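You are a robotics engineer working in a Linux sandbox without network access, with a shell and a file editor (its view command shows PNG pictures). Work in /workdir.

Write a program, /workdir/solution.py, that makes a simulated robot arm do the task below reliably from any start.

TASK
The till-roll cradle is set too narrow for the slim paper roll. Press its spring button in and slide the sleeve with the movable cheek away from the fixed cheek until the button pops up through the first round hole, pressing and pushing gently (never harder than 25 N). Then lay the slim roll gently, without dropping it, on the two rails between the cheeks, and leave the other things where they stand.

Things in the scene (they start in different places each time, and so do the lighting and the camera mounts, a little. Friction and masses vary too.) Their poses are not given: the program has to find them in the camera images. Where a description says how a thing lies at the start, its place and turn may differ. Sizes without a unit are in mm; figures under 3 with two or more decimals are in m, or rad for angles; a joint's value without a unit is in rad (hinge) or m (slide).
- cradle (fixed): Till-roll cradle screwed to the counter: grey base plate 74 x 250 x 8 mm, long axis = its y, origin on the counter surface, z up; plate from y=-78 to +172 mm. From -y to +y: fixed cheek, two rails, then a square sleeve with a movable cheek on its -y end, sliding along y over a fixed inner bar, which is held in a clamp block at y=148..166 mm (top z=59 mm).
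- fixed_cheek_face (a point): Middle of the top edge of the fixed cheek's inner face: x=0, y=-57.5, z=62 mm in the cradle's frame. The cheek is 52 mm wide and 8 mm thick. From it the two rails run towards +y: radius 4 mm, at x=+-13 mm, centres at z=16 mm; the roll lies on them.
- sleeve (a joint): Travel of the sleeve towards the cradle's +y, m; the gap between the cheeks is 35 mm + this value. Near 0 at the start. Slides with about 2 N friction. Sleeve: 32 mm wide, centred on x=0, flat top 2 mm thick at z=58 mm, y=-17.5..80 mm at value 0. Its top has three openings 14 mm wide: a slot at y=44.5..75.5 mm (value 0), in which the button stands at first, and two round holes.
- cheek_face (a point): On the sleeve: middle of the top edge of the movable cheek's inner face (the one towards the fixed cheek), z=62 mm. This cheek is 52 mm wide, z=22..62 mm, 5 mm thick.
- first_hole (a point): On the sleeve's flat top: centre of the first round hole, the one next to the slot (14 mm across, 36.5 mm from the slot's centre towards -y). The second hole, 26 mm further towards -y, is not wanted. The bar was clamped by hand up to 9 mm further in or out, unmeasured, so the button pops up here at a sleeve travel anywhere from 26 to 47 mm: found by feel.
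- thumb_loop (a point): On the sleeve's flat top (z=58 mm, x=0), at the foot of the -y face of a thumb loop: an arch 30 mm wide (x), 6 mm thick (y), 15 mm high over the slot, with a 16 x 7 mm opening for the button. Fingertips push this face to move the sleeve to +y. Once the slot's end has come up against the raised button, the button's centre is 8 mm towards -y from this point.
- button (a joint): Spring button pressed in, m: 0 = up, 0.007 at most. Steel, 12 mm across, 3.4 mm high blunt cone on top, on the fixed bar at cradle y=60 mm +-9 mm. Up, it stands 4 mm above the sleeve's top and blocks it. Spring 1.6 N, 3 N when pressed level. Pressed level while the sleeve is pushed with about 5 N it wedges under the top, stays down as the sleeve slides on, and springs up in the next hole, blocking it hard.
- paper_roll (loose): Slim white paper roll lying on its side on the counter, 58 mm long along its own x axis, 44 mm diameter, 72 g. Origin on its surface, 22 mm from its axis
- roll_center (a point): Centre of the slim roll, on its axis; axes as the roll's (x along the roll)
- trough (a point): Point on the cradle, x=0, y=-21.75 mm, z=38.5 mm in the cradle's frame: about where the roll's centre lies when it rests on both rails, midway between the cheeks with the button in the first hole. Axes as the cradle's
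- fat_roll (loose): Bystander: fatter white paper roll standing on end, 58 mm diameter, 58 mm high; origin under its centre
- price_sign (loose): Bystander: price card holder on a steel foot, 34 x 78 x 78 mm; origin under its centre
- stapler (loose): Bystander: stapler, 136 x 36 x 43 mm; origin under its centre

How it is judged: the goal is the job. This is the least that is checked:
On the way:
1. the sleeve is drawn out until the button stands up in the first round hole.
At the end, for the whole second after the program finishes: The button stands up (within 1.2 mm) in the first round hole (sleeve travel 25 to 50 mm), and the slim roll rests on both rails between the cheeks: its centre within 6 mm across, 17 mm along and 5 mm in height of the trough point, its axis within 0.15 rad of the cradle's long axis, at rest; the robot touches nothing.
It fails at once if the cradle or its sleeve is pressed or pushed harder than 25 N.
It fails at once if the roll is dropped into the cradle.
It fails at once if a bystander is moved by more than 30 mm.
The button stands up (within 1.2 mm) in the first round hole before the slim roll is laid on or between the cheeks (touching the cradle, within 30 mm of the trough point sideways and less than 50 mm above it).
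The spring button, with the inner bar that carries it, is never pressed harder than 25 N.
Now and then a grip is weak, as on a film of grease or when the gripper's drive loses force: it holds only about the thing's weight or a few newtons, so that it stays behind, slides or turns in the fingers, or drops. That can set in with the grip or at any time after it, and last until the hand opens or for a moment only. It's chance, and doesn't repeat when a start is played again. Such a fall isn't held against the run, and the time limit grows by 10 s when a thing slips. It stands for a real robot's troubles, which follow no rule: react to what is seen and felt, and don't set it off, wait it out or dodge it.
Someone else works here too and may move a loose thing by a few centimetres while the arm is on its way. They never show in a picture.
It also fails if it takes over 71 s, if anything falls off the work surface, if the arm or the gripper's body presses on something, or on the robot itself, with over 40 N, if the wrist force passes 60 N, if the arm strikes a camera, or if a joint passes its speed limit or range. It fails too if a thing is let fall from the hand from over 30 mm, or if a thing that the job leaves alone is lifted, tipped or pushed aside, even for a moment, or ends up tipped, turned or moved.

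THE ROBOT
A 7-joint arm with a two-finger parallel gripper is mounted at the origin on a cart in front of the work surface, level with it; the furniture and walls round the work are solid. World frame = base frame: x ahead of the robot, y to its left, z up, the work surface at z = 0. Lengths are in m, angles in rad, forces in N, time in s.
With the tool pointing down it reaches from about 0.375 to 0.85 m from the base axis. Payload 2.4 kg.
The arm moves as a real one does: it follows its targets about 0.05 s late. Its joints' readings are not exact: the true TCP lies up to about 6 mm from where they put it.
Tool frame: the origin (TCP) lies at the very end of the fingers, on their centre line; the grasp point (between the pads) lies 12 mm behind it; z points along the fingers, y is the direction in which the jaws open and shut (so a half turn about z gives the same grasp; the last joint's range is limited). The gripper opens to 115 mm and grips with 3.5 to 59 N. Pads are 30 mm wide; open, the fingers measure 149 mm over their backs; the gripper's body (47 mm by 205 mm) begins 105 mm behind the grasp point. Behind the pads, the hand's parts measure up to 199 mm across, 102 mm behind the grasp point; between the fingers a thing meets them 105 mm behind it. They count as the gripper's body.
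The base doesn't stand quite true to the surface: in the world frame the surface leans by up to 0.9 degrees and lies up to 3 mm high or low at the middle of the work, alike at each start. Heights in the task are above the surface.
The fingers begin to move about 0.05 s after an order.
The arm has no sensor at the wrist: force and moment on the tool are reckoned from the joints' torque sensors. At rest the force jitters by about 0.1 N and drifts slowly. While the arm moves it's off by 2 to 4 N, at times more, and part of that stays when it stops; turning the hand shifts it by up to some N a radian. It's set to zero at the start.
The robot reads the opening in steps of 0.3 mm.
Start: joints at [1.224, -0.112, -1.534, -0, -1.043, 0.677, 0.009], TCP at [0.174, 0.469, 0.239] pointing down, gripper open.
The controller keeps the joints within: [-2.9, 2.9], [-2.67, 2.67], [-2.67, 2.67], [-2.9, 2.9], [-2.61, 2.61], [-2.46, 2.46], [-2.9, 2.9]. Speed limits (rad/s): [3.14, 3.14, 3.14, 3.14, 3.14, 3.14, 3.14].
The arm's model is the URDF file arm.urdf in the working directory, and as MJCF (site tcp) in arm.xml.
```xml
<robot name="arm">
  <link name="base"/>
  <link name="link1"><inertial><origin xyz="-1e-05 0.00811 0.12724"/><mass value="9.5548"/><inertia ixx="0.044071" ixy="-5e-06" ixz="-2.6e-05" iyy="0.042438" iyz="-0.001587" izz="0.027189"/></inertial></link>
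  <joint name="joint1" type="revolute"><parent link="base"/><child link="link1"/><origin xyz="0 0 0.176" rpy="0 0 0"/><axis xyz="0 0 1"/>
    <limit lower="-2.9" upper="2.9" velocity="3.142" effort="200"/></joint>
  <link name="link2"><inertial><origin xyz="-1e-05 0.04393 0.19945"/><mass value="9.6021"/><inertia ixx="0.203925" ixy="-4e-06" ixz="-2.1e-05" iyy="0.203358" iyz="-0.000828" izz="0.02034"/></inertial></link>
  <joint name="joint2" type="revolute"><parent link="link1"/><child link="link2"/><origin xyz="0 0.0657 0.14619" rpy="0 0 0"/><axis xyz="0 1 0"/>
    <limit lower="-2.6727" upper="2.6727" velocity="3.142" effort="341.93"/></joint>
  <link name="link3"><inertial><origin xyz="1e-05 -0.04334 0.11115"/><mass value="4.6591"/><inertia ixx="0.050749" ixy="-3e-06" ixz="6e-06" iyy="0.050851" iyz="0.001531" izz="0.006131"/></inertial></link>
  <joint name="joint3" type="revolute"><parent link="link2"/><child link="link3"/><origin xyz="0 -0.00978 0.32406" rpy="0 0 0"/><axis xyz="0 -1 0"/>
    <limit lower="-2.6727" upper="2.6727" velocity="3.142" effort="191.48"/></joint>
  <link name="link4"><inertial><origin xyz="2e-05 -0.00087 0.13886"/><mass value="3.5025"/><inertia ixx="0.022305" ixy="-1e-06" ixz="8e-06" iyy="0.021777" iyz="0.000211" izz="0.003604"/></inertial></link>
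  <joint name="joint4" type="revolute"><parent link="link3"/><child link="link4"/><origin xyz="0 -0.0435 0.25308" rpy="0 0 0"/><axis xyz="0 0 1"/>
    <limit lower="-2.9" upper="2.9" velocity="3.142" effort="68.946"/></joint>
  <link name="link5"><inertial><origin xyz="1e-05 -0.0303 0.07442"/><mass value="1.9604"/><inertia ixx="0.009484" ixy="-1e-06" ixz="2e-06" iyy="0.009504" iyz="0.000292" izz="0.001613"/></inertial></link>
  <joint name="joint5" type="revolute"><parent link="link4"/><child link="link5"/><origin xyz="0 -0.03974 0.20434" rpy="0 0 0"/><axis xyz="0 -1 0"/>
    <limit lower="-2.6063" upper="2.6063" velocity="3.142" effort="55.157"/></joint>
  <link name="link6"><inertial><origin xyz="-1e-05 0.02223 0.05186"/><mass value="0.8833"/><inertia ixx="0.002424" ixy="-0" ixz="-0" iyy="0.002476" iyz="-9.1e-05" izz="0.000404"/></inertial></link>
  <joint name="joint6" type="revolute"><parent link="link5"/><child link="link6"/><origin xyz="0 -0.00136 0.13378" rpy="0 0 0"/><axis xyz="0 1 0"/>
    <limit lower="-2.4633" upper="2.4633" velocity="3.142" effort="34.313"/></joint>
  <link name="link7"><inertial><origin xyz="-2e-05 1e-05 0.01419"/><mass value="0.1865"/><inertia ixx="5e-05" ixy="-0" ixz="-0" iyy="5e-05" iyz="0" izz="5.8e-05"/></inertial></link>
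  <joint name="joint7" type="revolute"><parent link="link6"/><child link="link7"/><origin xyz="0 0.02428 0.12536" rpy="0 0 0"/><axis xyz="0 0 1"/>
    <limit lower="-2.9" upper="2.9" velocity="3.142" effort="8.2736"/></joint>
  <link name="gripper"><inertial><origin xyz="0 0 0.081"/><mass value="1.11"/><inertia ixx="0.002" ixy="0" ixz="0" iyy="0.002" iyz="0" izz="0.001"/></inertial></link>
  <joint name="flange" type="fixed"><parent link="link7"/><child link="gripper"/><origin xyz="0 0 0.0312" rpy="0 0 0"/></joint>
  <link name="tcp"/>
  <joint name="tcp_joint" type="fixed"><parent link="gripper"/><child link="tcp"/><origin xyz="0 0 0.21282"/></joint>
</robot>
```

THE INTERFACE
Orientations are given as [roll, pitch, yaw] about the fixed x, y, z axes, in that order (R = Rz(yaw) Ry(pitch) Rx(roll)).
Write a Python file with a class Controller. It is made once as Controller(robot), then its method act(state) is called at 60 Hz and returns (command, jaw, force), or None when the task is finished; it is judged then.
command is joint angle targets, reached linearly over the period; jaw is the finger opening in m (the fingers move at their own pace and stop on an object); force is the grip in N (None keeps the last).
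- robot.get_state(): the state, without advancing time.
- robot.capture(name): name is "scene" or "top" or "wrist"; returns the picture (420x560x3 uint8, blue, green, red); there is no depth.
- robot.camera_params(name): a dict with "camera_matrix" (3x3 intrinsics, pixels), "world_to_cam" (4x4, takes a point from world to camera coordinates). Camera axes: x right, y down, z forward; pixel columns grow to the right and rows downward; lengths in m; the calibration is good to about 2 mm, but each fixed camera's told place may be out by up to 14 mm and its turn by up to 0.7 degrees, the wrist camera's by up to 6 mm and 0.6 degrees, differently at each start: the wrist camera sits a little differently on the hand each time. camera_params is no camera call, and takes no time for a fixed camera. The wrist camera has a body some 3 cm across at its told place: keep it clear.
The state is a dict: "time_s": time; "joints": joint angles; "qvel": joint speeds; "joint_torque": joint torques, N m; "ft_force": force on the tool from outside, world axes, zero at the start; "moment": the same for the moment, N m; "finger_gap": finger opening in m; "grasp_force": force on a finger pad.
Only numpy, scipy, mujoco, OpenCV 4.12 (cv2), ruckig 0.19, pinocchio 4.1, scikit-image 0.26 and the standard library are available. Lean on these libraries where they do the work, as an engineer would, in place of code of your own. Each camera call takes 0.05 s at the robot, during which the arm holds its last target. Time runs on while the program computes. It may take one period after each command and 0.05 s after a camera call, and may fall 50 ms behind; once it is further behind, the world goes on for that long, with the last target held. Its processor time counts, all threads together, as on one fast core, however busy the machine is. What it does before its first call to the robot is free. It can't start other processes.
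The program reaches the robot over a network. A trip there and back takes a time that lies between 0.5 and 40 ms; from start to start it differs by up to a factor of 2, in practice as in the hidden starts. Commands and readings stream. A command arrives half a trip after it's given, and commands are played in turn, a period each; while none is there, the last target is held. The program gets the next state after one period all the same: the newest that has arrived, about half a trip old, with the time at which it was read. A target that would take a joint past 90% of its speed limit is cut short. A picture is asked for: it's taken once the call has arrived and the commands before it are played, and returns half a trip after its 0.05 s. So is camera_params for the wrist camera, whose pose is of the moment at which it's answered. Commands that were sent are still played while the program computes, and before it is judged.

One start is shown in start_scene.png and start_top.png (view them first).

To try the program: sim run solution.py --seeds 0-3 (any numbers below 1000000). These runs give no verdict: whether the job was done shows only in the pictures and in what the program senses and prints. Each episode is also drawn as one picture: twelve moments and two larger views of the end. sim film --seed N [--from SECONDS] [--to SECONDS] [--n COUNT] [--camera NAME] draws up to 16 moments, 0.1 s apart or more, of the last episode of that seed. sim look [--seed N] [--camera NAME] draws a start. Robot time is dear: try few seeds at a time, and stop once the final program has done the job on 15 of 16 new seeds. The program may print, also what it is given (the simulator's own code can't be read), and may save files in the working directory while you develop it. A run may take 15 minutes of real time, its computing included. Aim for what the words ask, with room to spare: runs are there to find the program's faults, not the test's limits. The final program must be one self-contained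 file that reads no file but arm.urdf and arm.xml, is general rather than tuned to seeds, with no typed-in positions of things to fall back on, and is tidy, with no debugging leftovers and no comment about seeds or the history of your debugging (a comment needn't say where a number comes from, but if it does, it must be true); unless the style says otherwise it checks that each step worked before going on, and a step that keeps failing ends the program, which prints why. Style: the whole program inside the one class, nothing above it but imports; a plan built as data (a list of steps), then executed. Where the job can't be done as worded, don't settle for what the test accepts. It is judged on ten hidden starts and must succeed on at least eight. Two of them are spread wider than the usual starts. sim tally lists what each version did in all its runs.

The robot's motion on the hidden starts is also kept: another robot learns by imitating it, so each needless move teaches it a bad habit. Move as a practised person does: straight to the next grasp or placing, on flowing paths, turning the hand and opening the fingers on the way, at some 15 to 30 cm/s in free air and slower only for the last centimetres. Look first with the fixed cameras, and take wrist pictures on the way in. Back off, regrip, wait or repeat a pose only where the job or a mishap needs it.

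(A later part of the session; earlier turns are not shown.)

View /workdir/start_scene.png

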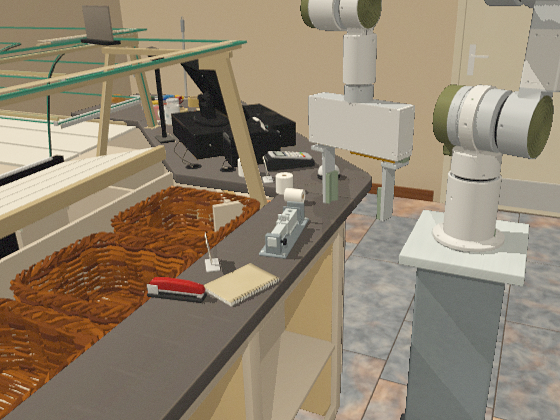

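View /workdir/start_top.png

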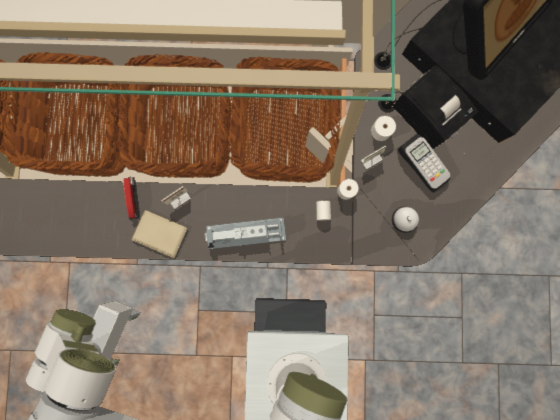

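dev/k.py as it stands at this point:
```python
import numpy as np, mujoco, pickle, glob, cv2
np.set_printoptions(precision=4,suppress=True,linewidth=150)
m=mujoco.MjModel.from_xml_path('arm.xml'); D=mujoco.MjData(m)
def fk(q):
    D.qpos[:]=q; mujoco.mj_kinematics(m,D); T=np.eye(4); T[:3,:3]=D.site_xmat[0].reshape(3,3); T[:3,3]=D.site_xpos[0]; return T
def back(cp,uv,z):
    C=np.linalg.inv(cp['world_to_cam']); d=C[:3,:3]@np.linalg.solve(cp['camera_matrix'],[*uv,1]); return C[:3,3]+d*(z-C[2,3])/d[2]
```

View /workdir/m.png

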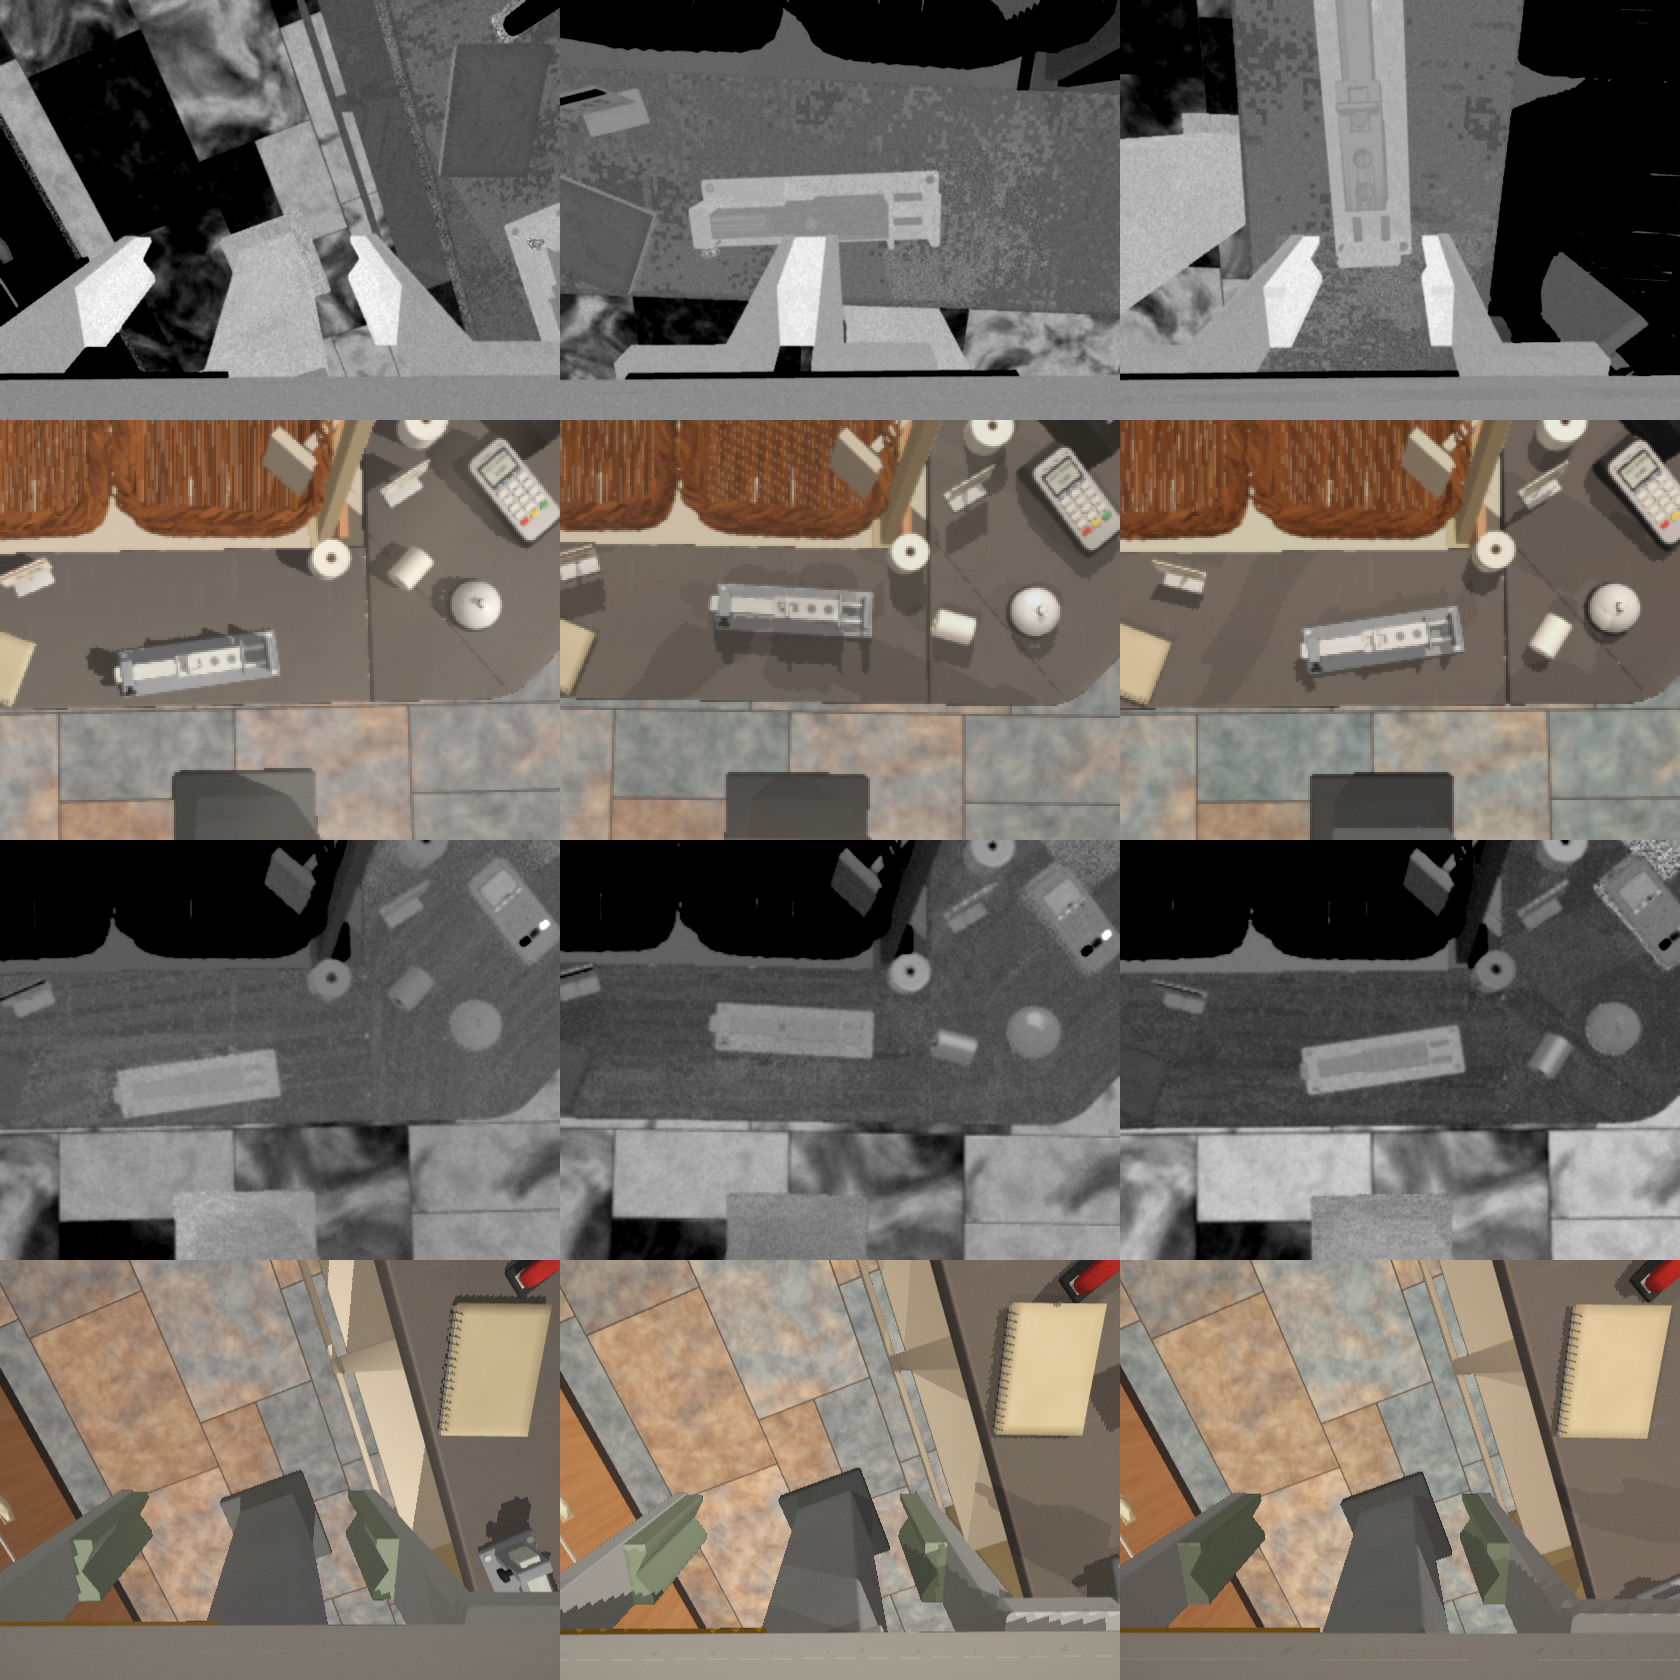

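```bash
cd /workdir; cat > dev/vis.py <<'E'
import cv2, numpy as np
from scipy.optimize import least_squares
from scipy.spatial.transform import Rotation
class V:
    COUNTER, STEEL, PAINT, PAD, UNSURE = 0, 1, 2, 3, 9
    PADL=54.; PADT=8.9; PADW=14.5
    @staticmethod
    def frame(pos, rotvec=(0, 0, 0)):
        T = np.eye(4)
        T[:3, :3] = cv2.Rodrigues(np.array(rotvec, float))[0]
        T[:3, 3] = pos
        return T
    @staticmethod
    def apply(T, pts):
        return pts @ T[:3, :3].T + T[:3, 3]
    def project(self, K, T, pts):
        p = self.apply(T, pts) @ K.T
        return p[..., :2] / p[..., 2:]
    @staticmethod
    def channels(image):
        log = cv2.log(cv2.GaussianBlur(image.astype(np.float32), (0, 0), 0.7) + 8)
        return log[..., 1] - log[..., 2], log[..., 0].copy()
    @staticmethod
    def sample(img, px):
        px = px.astype(np.float32)
        return cv2.remap(img, px[..., 0], px[..., 1], cv2.INTER_LINEAR, borderMode=cv2.BORDER_REPLICATE)
    def cradle_boxes(self, travel):
        s = 1000 * travel
        return [((-37, -78, 0), (37, 172, 8), self.PAINT, 0),
                ((-26, -65.5, 8), (26, -57.5, 62), self.PAINT, 0),
                ((-22, 148, 8), (22, 166, 59), self.PAINT, 0),
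                ((-26, s - 22.5, 22), (26, s - 17.5, 62), self.PAINT, 1),
                ((-16, s - 17.5, 26), (16, s + 80, 58), self.STEEL, 1),
                ((-15, s + 58.5, 58), (15, s + 64.5, 73), self.STEEL, 1),
                ((-13.5, s + 80, 28.5), (13.5, 148, 55.5), self.STEEL, 0),
                ((-13.5, 166, 28.5), (13.5, 182, 55.5), self.UNSURE, 0),
                ((-40, 146, 32), (-22, 168, 54), self.UNSURE, 0),
                ((-17, -57.5, 12), (-9, 60, 20), self.UNSURE, 0),
                ((9, -57.5, 12), (17, 60, 20), self.UNSURE, 0)]
    def hand_boxes(self, gap):
        g = 500 * gap
        t=self.PADT; w=self.PADW
        return [((-w, g, -self.PADL), (w, g + t, 0), self.PAD, 0),
                ((-w, -g - t, -self.PADL), (w, -g, 0), self.PAD, 0),
                ((-15, g + t, -115), (15, g + 16, 0), self.STEEL, 0),
                ((-15, -g - 16, -115), (15, -g - t, 0), self.STEEL, 0),
                ((-24, -103, -200), (24, 103, -105), self.UNSURE, 0)]
    @staticmethod
    def cast(boxes, eye, pts):
        """Material first met by each ray from eye through pts, and how far along (1 = at the point)."""
        lo, hi = (np.array([b[i] for b in boxes]) / 1000 for i in (0, 1))
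        inv = 1 / (pts - eye + 1e-12)[:, None]
        a, b = (lo - eye) * inv, (hi - eye) * inv
        near, far = np.minimum(a, b).max(2), np.maximum(a, b).min(2)
        near[near > far] = np.inf
        t = near.min(1)
        return np.where(np.isfinite(t), np.array([b[2] for b in boxes])[near.argmin(1)], 0), t
    def box_outline(self, boxes, eye, material, spacing):
        pts, along, moving = [], [], []
        for lo, hi, kind, moves in boxes:
            if kind == self.UNSURE: continue
            ends = np.array([lo, hi]) / 1000
            for k in range(3):
                n = int(np.ceil((ends[1, k] - ends[0, k] - 0.003) / spacing))
                run = ends[0, k] + 0.0015 + (np.arange(n) + 0.5) / max(n, 1) * (ends[1, k] - ends[0, k] - 0.003)
                edge = np.empty((4, n, 3))
                edge[..., k] = run
                edge[..., k - 1] = ends[[0, 0, 1, 1], k - 1, None]
                edge[..., k - 2] = ends[[0, 1, 0, 1], k - 2, None]
                pts.append(edge.reshape(-1, 3)); along += [k] * 4 * n; moving += [moves] * 4 * n
        pts, along, moving = np.vstack(pts), np.eye(3)[along], np.array(moving)
        seen = self.cast(boxes, eye, pts + 1e-3 * (eye - pts))[1] > 1
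        pts, along, moving = pts[seen], along[seen], moving[seen]
        side = np.cross(along, pts - eye)
        side /= np.linalg.norm(side, axis=1, keepdims=True)
        m = np.array([self.cast(boxes, eye, pts + d * side)[0] for d in (-0.002, -0.0001, 0.0001, 0.002)])
        keep = (m[0] == m[1]) & (m[2] == m[3]) & (m.max(0) == material) & (m[1] != m[2])
        side *= np.sign(m[2] - m[1])[:, None]
        return pts[keep], side[keep], moving[keep]
    def fit_edges(self, img, step, outline, x0, sigma, reaches, slide=0):
        """outline(x) gives (pixels(x), unit normals towards the higher value)."""
        x0 = np.array(x0, float); x = x0.copy(); sigma=np.array(sigma)
        for reach in reaches:
            pixels, normal = outline(x)
            px = pixels(x)
            shift = np.zeros(2)
            if slide:
                g = np.arange(-slide, slide + 1, 2.0)
                grid = np.stack(np.meshgrid(g, g), -1).reshape(-1, 1, 2)
                at, n = px[::2] + grid, 3 * normal[::2]
                rise = self.sample(img, at + n) - self.sample(img, at - n)
                shift, slide = grid[np.clip(rise, -step, step).sum(1).argmax(), 0], 0
            t = np.arange(-reach - 1, reach + 1.1, 0.5)
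            tangent = normal[:, ::-1] * (1, -1)
            line = (px + shift)[:, None] + t[:, None] * normal[:, None]
            profile = sum(self.sample(img, line + k * tangent[:, None]) for k in (-1, 0, 1)) / 3
            rise = profile[:, 4:] - profile[:, :-4]
            t = t[2:-2]
            best = (np.minimum(rise,3*step) * (1 - 0.4 * (t / reach) ** 2)).argmax(1)
            near = np.abs(t - t[best, None]) <= 1.5
            top = np.where(near, rise, 0).max(1)
            w = np.maximum(rise - 0.5 * top[:, None], 0) * near + 1e-9 * near
            found = (px + shift) + ((w @ t) / w.sum(1))[:, None] * normal
            good = top > 0.4 * step
            error = lambda x: ((pixels(x) - found) * normal).sum(1)
            J = np.stack([(error(x + d) - error(x)) / 1e-2 for d in np.diag(sigma * 1e-2)], 1)
            u = np.zeros(len(x)); r0 = error(x); u0 = (x - x0) / sigma
            for scale in (4*reach, reach, reach / 2, reach / 4, reach / 4,reach / 4):
                wt = good / (1 + ((r0 + J @ u) / scale) ** 2) ** 2 * 0.25
                u = -np.linalg.solve(J.T * wt @ J + np.eye(len(x)), J.T * wt @ r0 + u0)
            x = x + u * sigma
        ok = good & (np.abs(error(x)) < 1.2)
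        self.dbg = (pixels(x), ok, found, error(x))
        return x, ok.mean()
    def normals(self, K, T, pts, side):
        eye = np.linalg.inv(T)[:3, 3]
        along = np.cross(side, pts - eye)
        px = self.project(K, T, pts)
        plane = np.cross(pts - eye, along) @ T[:3, :3].T
        n = plane[:, :2]
        return n / np.linalg.norm(n, axis=1, keepdims=True)
    def fit_mount(self, image, K, mount, gap):
        hue = self.channels(image)[0]
        boxes = self.hand_boxes(gap)
        pose = lambda x: np.linalg.inv(self.frame(mount[:3, 3] + x[:3], x[3:]) @ self.frame((0,0,0)) @ np.block([[mount[:3,:3],np.zeros((3,1))],[np.zeros(3),1]]))
        pts, side, _ = self.box_outline(boxes, mount[:3, 3], self.PAD, 0.002)
        def outline(x):
            return (lambda x: self.project(K, pose(x), pts)), self.normals(K, pose(x), pts, side)
        x, support = self.fit_edges(hue, 0.06, outline, np.zeros(6), [0.004] * 3 + [0.006] * 3, (8, 4, 2, 2), 20)
        return np.linalg.inv(pose(x)), x, support
    def fit_cradle(self, image, K, cam, guess, travel, sigma, slide, hand=None):
        hue = self.channels(image)[0]
        pose = lambda x: cam @ guess @ self.frame(x[:3], x[3:6])
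        def outline(x):
            T = pose(x); eye = np.linalg.inv(T)[:3, 3]
            pts, side, moving = self.box_outline(self.cradle_boxes(x[6]), eye, self.PAINT, 0.004)
            px = self.project(K, T, pts)
            keep = ((px > 5) & (px < (555, 415))).all(1)
            if hand:
                mount, gap = hand
                boxes=[(np.array(a)-2,np.array(b)+2,c,d) for a,b,c,d in self.hand_boxes(gap)]
                keep &= self.cast(boxes, mount[:3, 3], self.apply(mount @ T, pts))[0] == 0
            pts, side, moving, s = pts[keep], side[keep], moving[keep], x[6]
            return (lambda x: self.project(K, pose(x), pts + np.outer(moving, (0, x[6] - s, 0)))), self.normals(K, T, pts, side)
        x, support = self.fit_edges(hue, 0.04, outline, [0] * 6 + [travel], sigma, (8, 4, 2), slide)
        return guess @ self.frame(x[:3], x[3:6]), x[6], support
    def overhead(self, img, K, cam, z, lo, hi, cell):
        x, y = (np.arange(a, b, cell) for a, b in zip(lo, hi))
        grid = np.stack(np.meshgrid(x, y, [z], indexing="ij"), -1)[:, :, 0]
        return self.sample(img, self.project(K, cam, grid)), grid
    def match_rectangle(self, plan, grid, size, border, yaws):
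        cell = grid[1, 0, 0] - grid[0, 0, 0]
        best = []
        for yaw in yaws:
            c, s = np.cos(yaw), np.sin(yaw)
            r = int(np.hypot(size[0] / 2 + border, size[1] / 2 + border) / cell) + 1
            gx, gy = np.mgrid[-r:r + 1, -r:r + 1] * cell
            out = np.maximum(np.abs(c * gx + s * gy) - size[0] / 2, np.abs(c * gy - s * gx) - size[1] / 2)
            mask = (out < border).astype(np.float32)
            t = np.clip(0.5 - out / cell, 0, 1).astype(np.float32)
            t = (t - t.sum() / mask.sum()) * mask
            f = lambda im, k: cv2.filter2D(im, -1, k, borderType=cv2.BORDER_REPLICATE)
            spread = f(plan * plan, mask) - f(plan, mask) ** 2 / mask.sum()
            score = f(plan, t) / np.sqrt((t * t).sum() * np.maximum(spread, 1e-4*mask.sum()))
            i = np.unravel_index(score.argmax(), score.shape)
            best.append((score[i], grid[i], yaw))
        self.all=best
        return max(best, key=lambda b: b[0])
    def draw(self, image, f=3):
        im = cv2.resize(image, None, fx=f, fy=f, interpolation=cv2.INTER_CUBIC)
        for p, ok in zip(*self.dbg[:2]):
            cv2.circle(im, tuple(np.round((p + .5) * f - .5).astype(int)), 1, (0, 255, 0) if ok else (0, 0, 255), -1)
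        return im
E
cat > dev/t1.py <<'E'
import sys,time; sys.path.insert(0,'dev')
from k import *; from vis import *
cv2.setNumThreads(1)
v=V(); L,P=pickle.load(open('data/p1.pkl','rb'))
W=[p for p in P if p['n']=='wrist']; top=P[0]
K=W[0]['cp']['camera_matrix']; mount=np.linalg.inv(W[0]['cp']['world_to_cam']@W[0]['T'])
for pl in (50,52,54,56,58,60):
  v.PADL=pl
  for w in (W[0],W[4],W[5]):
    t=time.time(); M,x,s=v.fit_mount(w['im'],K,mount,w['st']['finger_gap']); print(pl,x*1e3,round(s,2),round(np.median(np.abs(v.dbg[3])),2),round(time.time()-t,3))
v.PADL=54
M,x,s=v.fit_mount(W[0]['im'],K,mount,W[0]['st']['finger_gap']); A=v.draw(W[0]['im'])[660:1100]
t=time.time()
hue,_=v.channels(top['im']); Kt,ct=top['cp']['camera_matrix'],top['cp']['world_to_cam']
plan,grid=v.overhead(hue,Kt,ct,0.01,(0.3,-0.4),(0.8,0.6),0.005)
b=v.match_rectangle(plan,grid,(0.074,0.25),0.012,np.arange(-.8,.81,.1)); print(b,time.time()-t)
G=v.frame([*b[1][:2],0],(0,0,b[2]))@v.frame((0,-.047,0))
G,tr,s=v.fit_cradle(top['im'],Kt,ct,G,0,[.01,.01,1e-4,1e-4,1e-4,.1,1e-4],0); print(G[:3,3],cv2.Rodrigues(G[:3,:3])[0].ravel(),tr,s)
ims=[]
for w in W[1:5]:
    t=time.time()
    C,tr,s=v.fit_cradle(w['im'],K,np.linalg.inv(w['T']@M),G,0,[.02,.02,.006,.012,.012,.02,.003],44,(M,w['st']['finger_gap']))
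    print(C[:3,3],cv2.Rodrigues(C[:3,:3])[0].ravel(),tr,s,time.time()-t); ims.append(v.draw(w['im']))
cv2.imwrite('m.png',np.vstack([A,ims[0][450:850],ims[1][480:900]]))
E
python3 dev/t1.py
```

View /workdir/m.png

```text
50 [-3.4398  1.4813  2.5023  1.0308 -1.8014  1.8362] 0.62 0.85 0.015
50 [-3.5462  1.5027  1.4419  1.402  -1.409   1.0795] 0.74 0.21 0.012
50 [-3.5284  1.5347  2.0196  1.2072 -1.9029  0.9994] 0.73 0.38 0.012
52 [-3.4524  1.5096  2.4405  1.066  -1.7918  1.7997] 0.62 0.76 0.011
52 [-3.5518  1.5258  1.437   1.5027 -1.3851  1.0577] 0.74 0.21 0.011
52 [-3.5267  1.5536  2.024   1.2817 -1.9168  1.0024] 0.74 0.41 0.011
54 [-3.2225  1.4841  9.8867  1.1335 -2.9873  2.1321] 0.74 0.48 0.015
54 [-3.5579  1.556   1.4431  1.6241 -1.3628  1.0152] 0.76 0.21 0.016
54 [-3.3382  1.6627  9.5325  1.4517 -2.8872  0.7931] 0.82 0.27 0.016
56 [-3.281   1.4661  7.9188  0.9309 -2.5966  2.0329] 0.72 0.48 0.011
56 [-3.4167  1.7299  7.4351  2.0819 -2.1449  0.5535] 0.86 0.22 0.011
56 [-3.3978  1.6689  7.5861  1.4326 -2.5323  0.6724] 0.83 0.28 0.011
58 [-3.3335  1.4499  5.9967  0.8957 -2.214   2.0885] 0.72 0.47 0.011
58 [-3.4716  1.7447  5.5726  2.0989 -1.8174  0.3913] 0.86 0.21 0.011
58 [-3.4559  1.6735  5.6827  1.4222 -2.1832  0.5895] 0.84 0.27 0.011
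60 [-3.4182  1.431   4.023   0.6492 -1.6233  1.9911] 0.78 0.41 0.011
60 [-3.5323  1.7436  3.6613  2.0252 -1.4364  0.2458] 0.88 0.21 0.011
60 [-3.5267  1.6985  3.7253  1.4662 -1.7278  0.3538] 0.88 0.24 0.012
(np.float32(0.8849833), array([0.495, 0.185, 0.01 ]), np.float64(0.09999999999999976)) 0.07036828994750977
[0.4988 0.1378 0.    ] [-0.      0.      0.0786] 1.1940733924746948e-07 0.9787234042553191
[ 0.4853  0.1361 -0.0139] [-0.0023  0.0012  0.0873] -0.0008142940548847931 0.7991266375545851 0.0293121337890625
[ 0.4854  0.1357 -0.014 ] [-0.0016 -0.0013  0.0867] -0.0009911318419463429 0.7607655502392344 0.027147531509399414
[ 0.4845  0.1354 -0.0125] [-0.0037  0.0004  0.0852] -0.0002389781293124565 0.7542857142857143 0.024547815322875977
[ 0.4835  0.1372 -0.0121] [-0.002   0.0027  0.0854] -0.0015468356793042859 0.8418604651162791 0.025878190994262695
```

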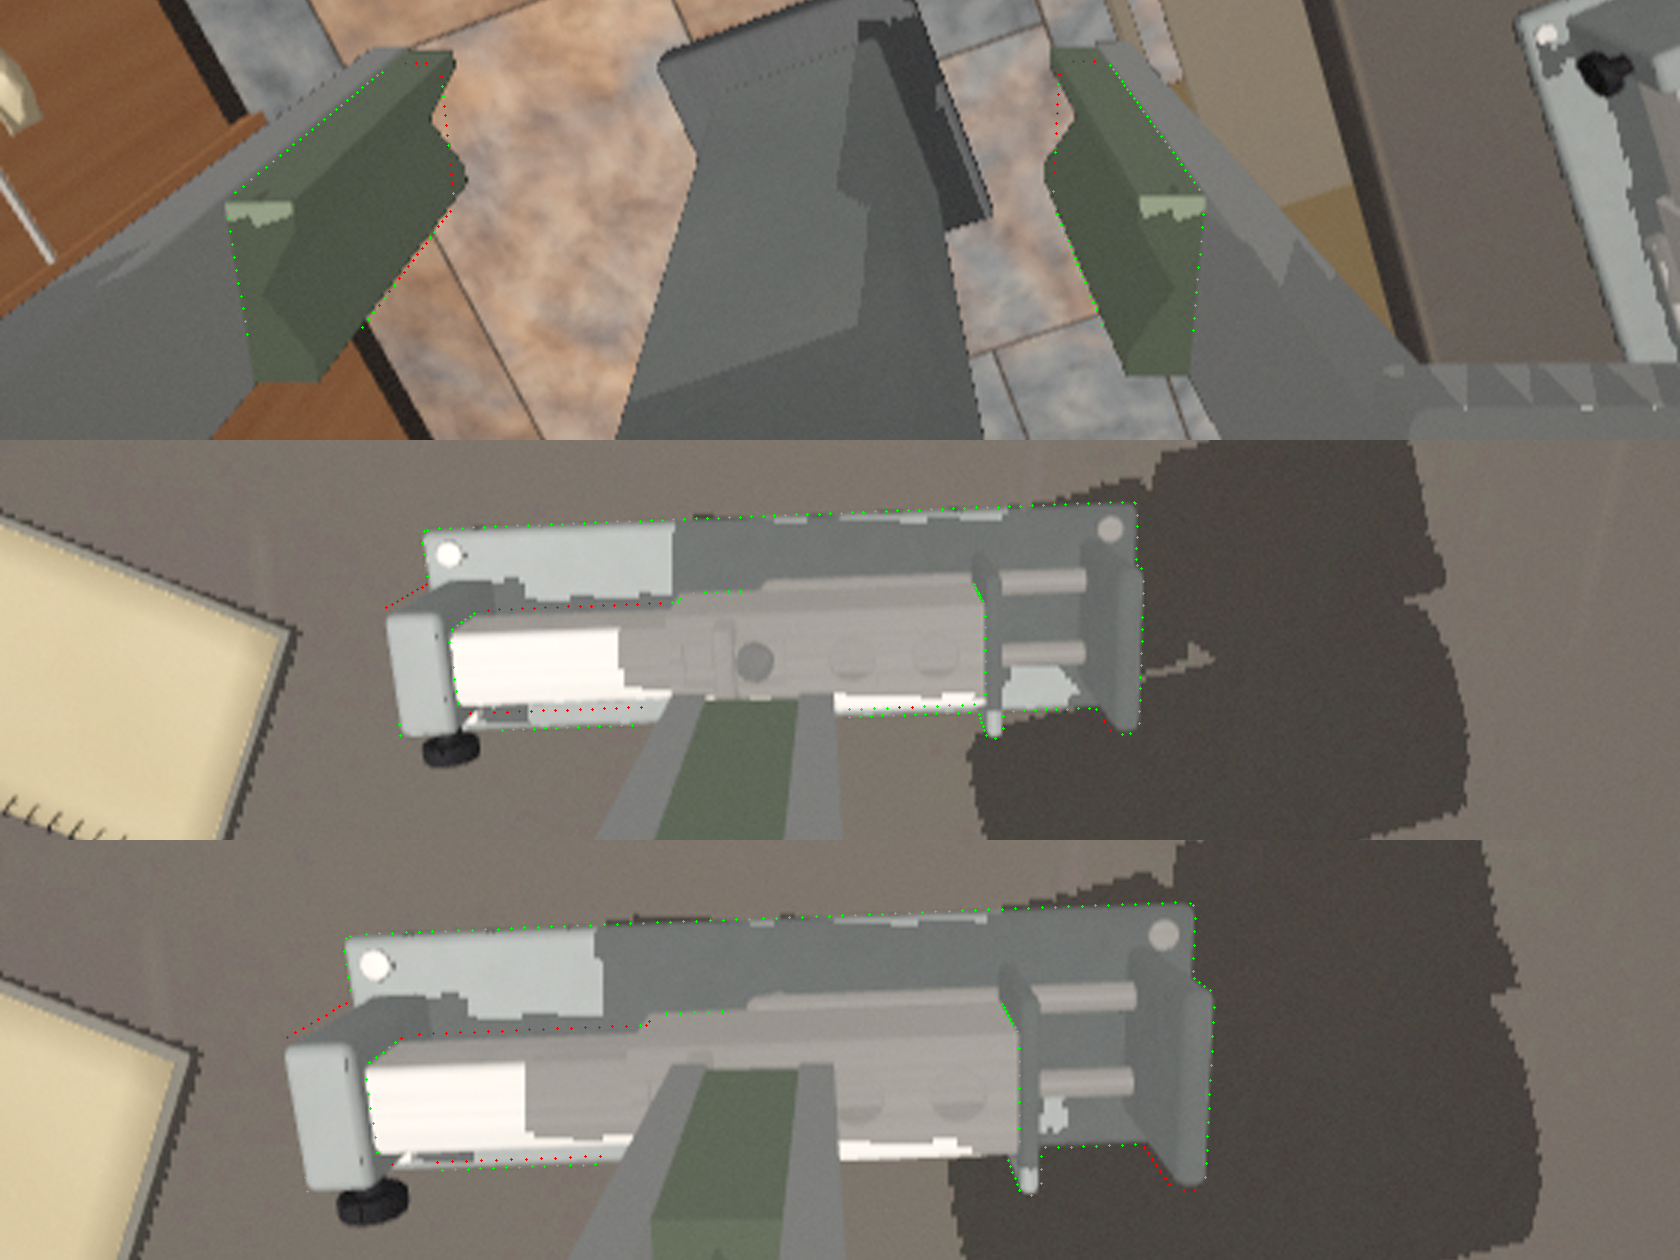

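```bash
cd /workdir; sed -i 's/(-24, -103, -200), (24, 103, -105)/(-24, -103, -200), (24, 103, -114)/' dev/vis.py
cat > dev/t2.py <<'E'
import sys,time; sys.path.insert(0,'dev')
from k import *; from vis import *
from scipy.optimize import minimize
cv2.setNumThreads(1)
v=V(); L,P=pickle.load(open('data/p1.pkl','rb'))
W=[p for p in P if p['n']=='wrist']; top=P[0]
K=W[0]['cp']['camera_matrix']; mount=np.linalg.inv(W[0]['cp']['world_to_cam']@W[0]['T'])
def cost(d,pr=False):
    v.PADL,v.PADT,v.PADW=d; c=0
    for w in (W[0],W[4],W[5]):
        M,x,s=v.fit_mount(w['im'],K,mount,w['st']['finger_gap']); c+=np.minimum(np.abs(v.dbg[3]),1).mean()
        if pr: print(x*1e3,s,np.median(np.abs(v.dbg[3])))
    return c
for Lp in (60,62,63,64,65,66,68):
    print(Lp,[[round(cost((Lp,t,w)),2) for t in (8.5,9,9.5)] for w in (14,14.5,15)])
r=minimize(cost,[64,9,14.5],method='Nelder-Mead',options=dict(maxfev=80,initial_simplex=np.array([64,9,14.5])+np.vstack([np.zeros(3),np.diag([2,.4,.4])]))); print(r.x,cost(r.x,True))
ims=[]
for w in (W[0],W[4],W[1]):
    M,x,s=v.fit_mount(w['im'],K,mount,w['st']['finger_gap']);print(x*1e3); ims.append(v.draw(w['im'],4)[900:1420,200:1800])
cv2.imwrite('m.png',np.vstack(ims))
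E
python3 dev/t2.py
```

View /workdir/m.png

```text
60 [[np.float64(1.23), np.float64(0.94), np.float64(1.12)], [np.float64(1.06), np.float64(1.26), np.float64(1.56)], [np.float64(1.08), np.float64(1.23), np.float64(1.31)]]
62 [[np.float64(1.2), np.float64(0.89), np.float64(1.1)], [np.float64(1.04), np.float64(1.19), np.float64(1.46)], [np.float64(1.03), np.float64(1.16), np.float64(1.27)]]
63 [[np.float64(1.21), np.float64(0.9), np.float64(1.11)], [np.float64(1.07), np.float64(1.21), np.float64(1.47)], [np.float64(1.04), np.float64(1.15), np.float64(1.29)]]
64 [[np.float64(1.24), np.float64(0.94), np.float64(1.15)], [np.float64(1.09), np.float64(1.26), np.float64(1.52)], [np.float64(1.07), np.float64(1.21), np.float64(1.32)]]
65 [[np.float64(1.29), np.float64(1.02), np.float64(1.22)], [np.float64(1.13), np.float64(1.3), np.float64(1.57)], [np.float64(1.08), np.float64(1.23), np.float64(1.35)]]
66 [[np.float64(1.3), np.float64(1.05), np.float64(1.26)], [np.float64(1.16), np.float64(1.34), np.float64(1.6)], [np.float64(1.12), np.float64(1.27), np.float64(1.39)]]
68 [[np.float64(1.35), np.float64(1.11), np.float64(1.31)], [np.float64(1.21), np.float64(1.38), np.float64(1.63)], [np.float64(1.16), np.float64(1.29), np.float64(1.45)]]
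[-3.4055  1.7331  3.5434  2.265  -2.2715  2.5879] 0.7782608695652173 0.21518226581594274
[-3.3392  2.2117  3.7418  3.6144 -1.4653 -0.4395] 0.9404255319148936 0.14521660240942103
[-3.3721  2.0633  3.6355  3.0991 -2.1001  0.919 ] 0.8247863247863247 0.14590074231170327
[61.3049  8.4701 14.9516] 1.0067796378403848
[-3.4055  1.7331  3.5434  2.265  -2.2715  2.5879]
[-3.3392  2.2117  3.7418  3.6144 -1.4653 -0.4395]
[-2.8559  2.4015  4.4605  4.0891 -0.7285 -0.1572]
```

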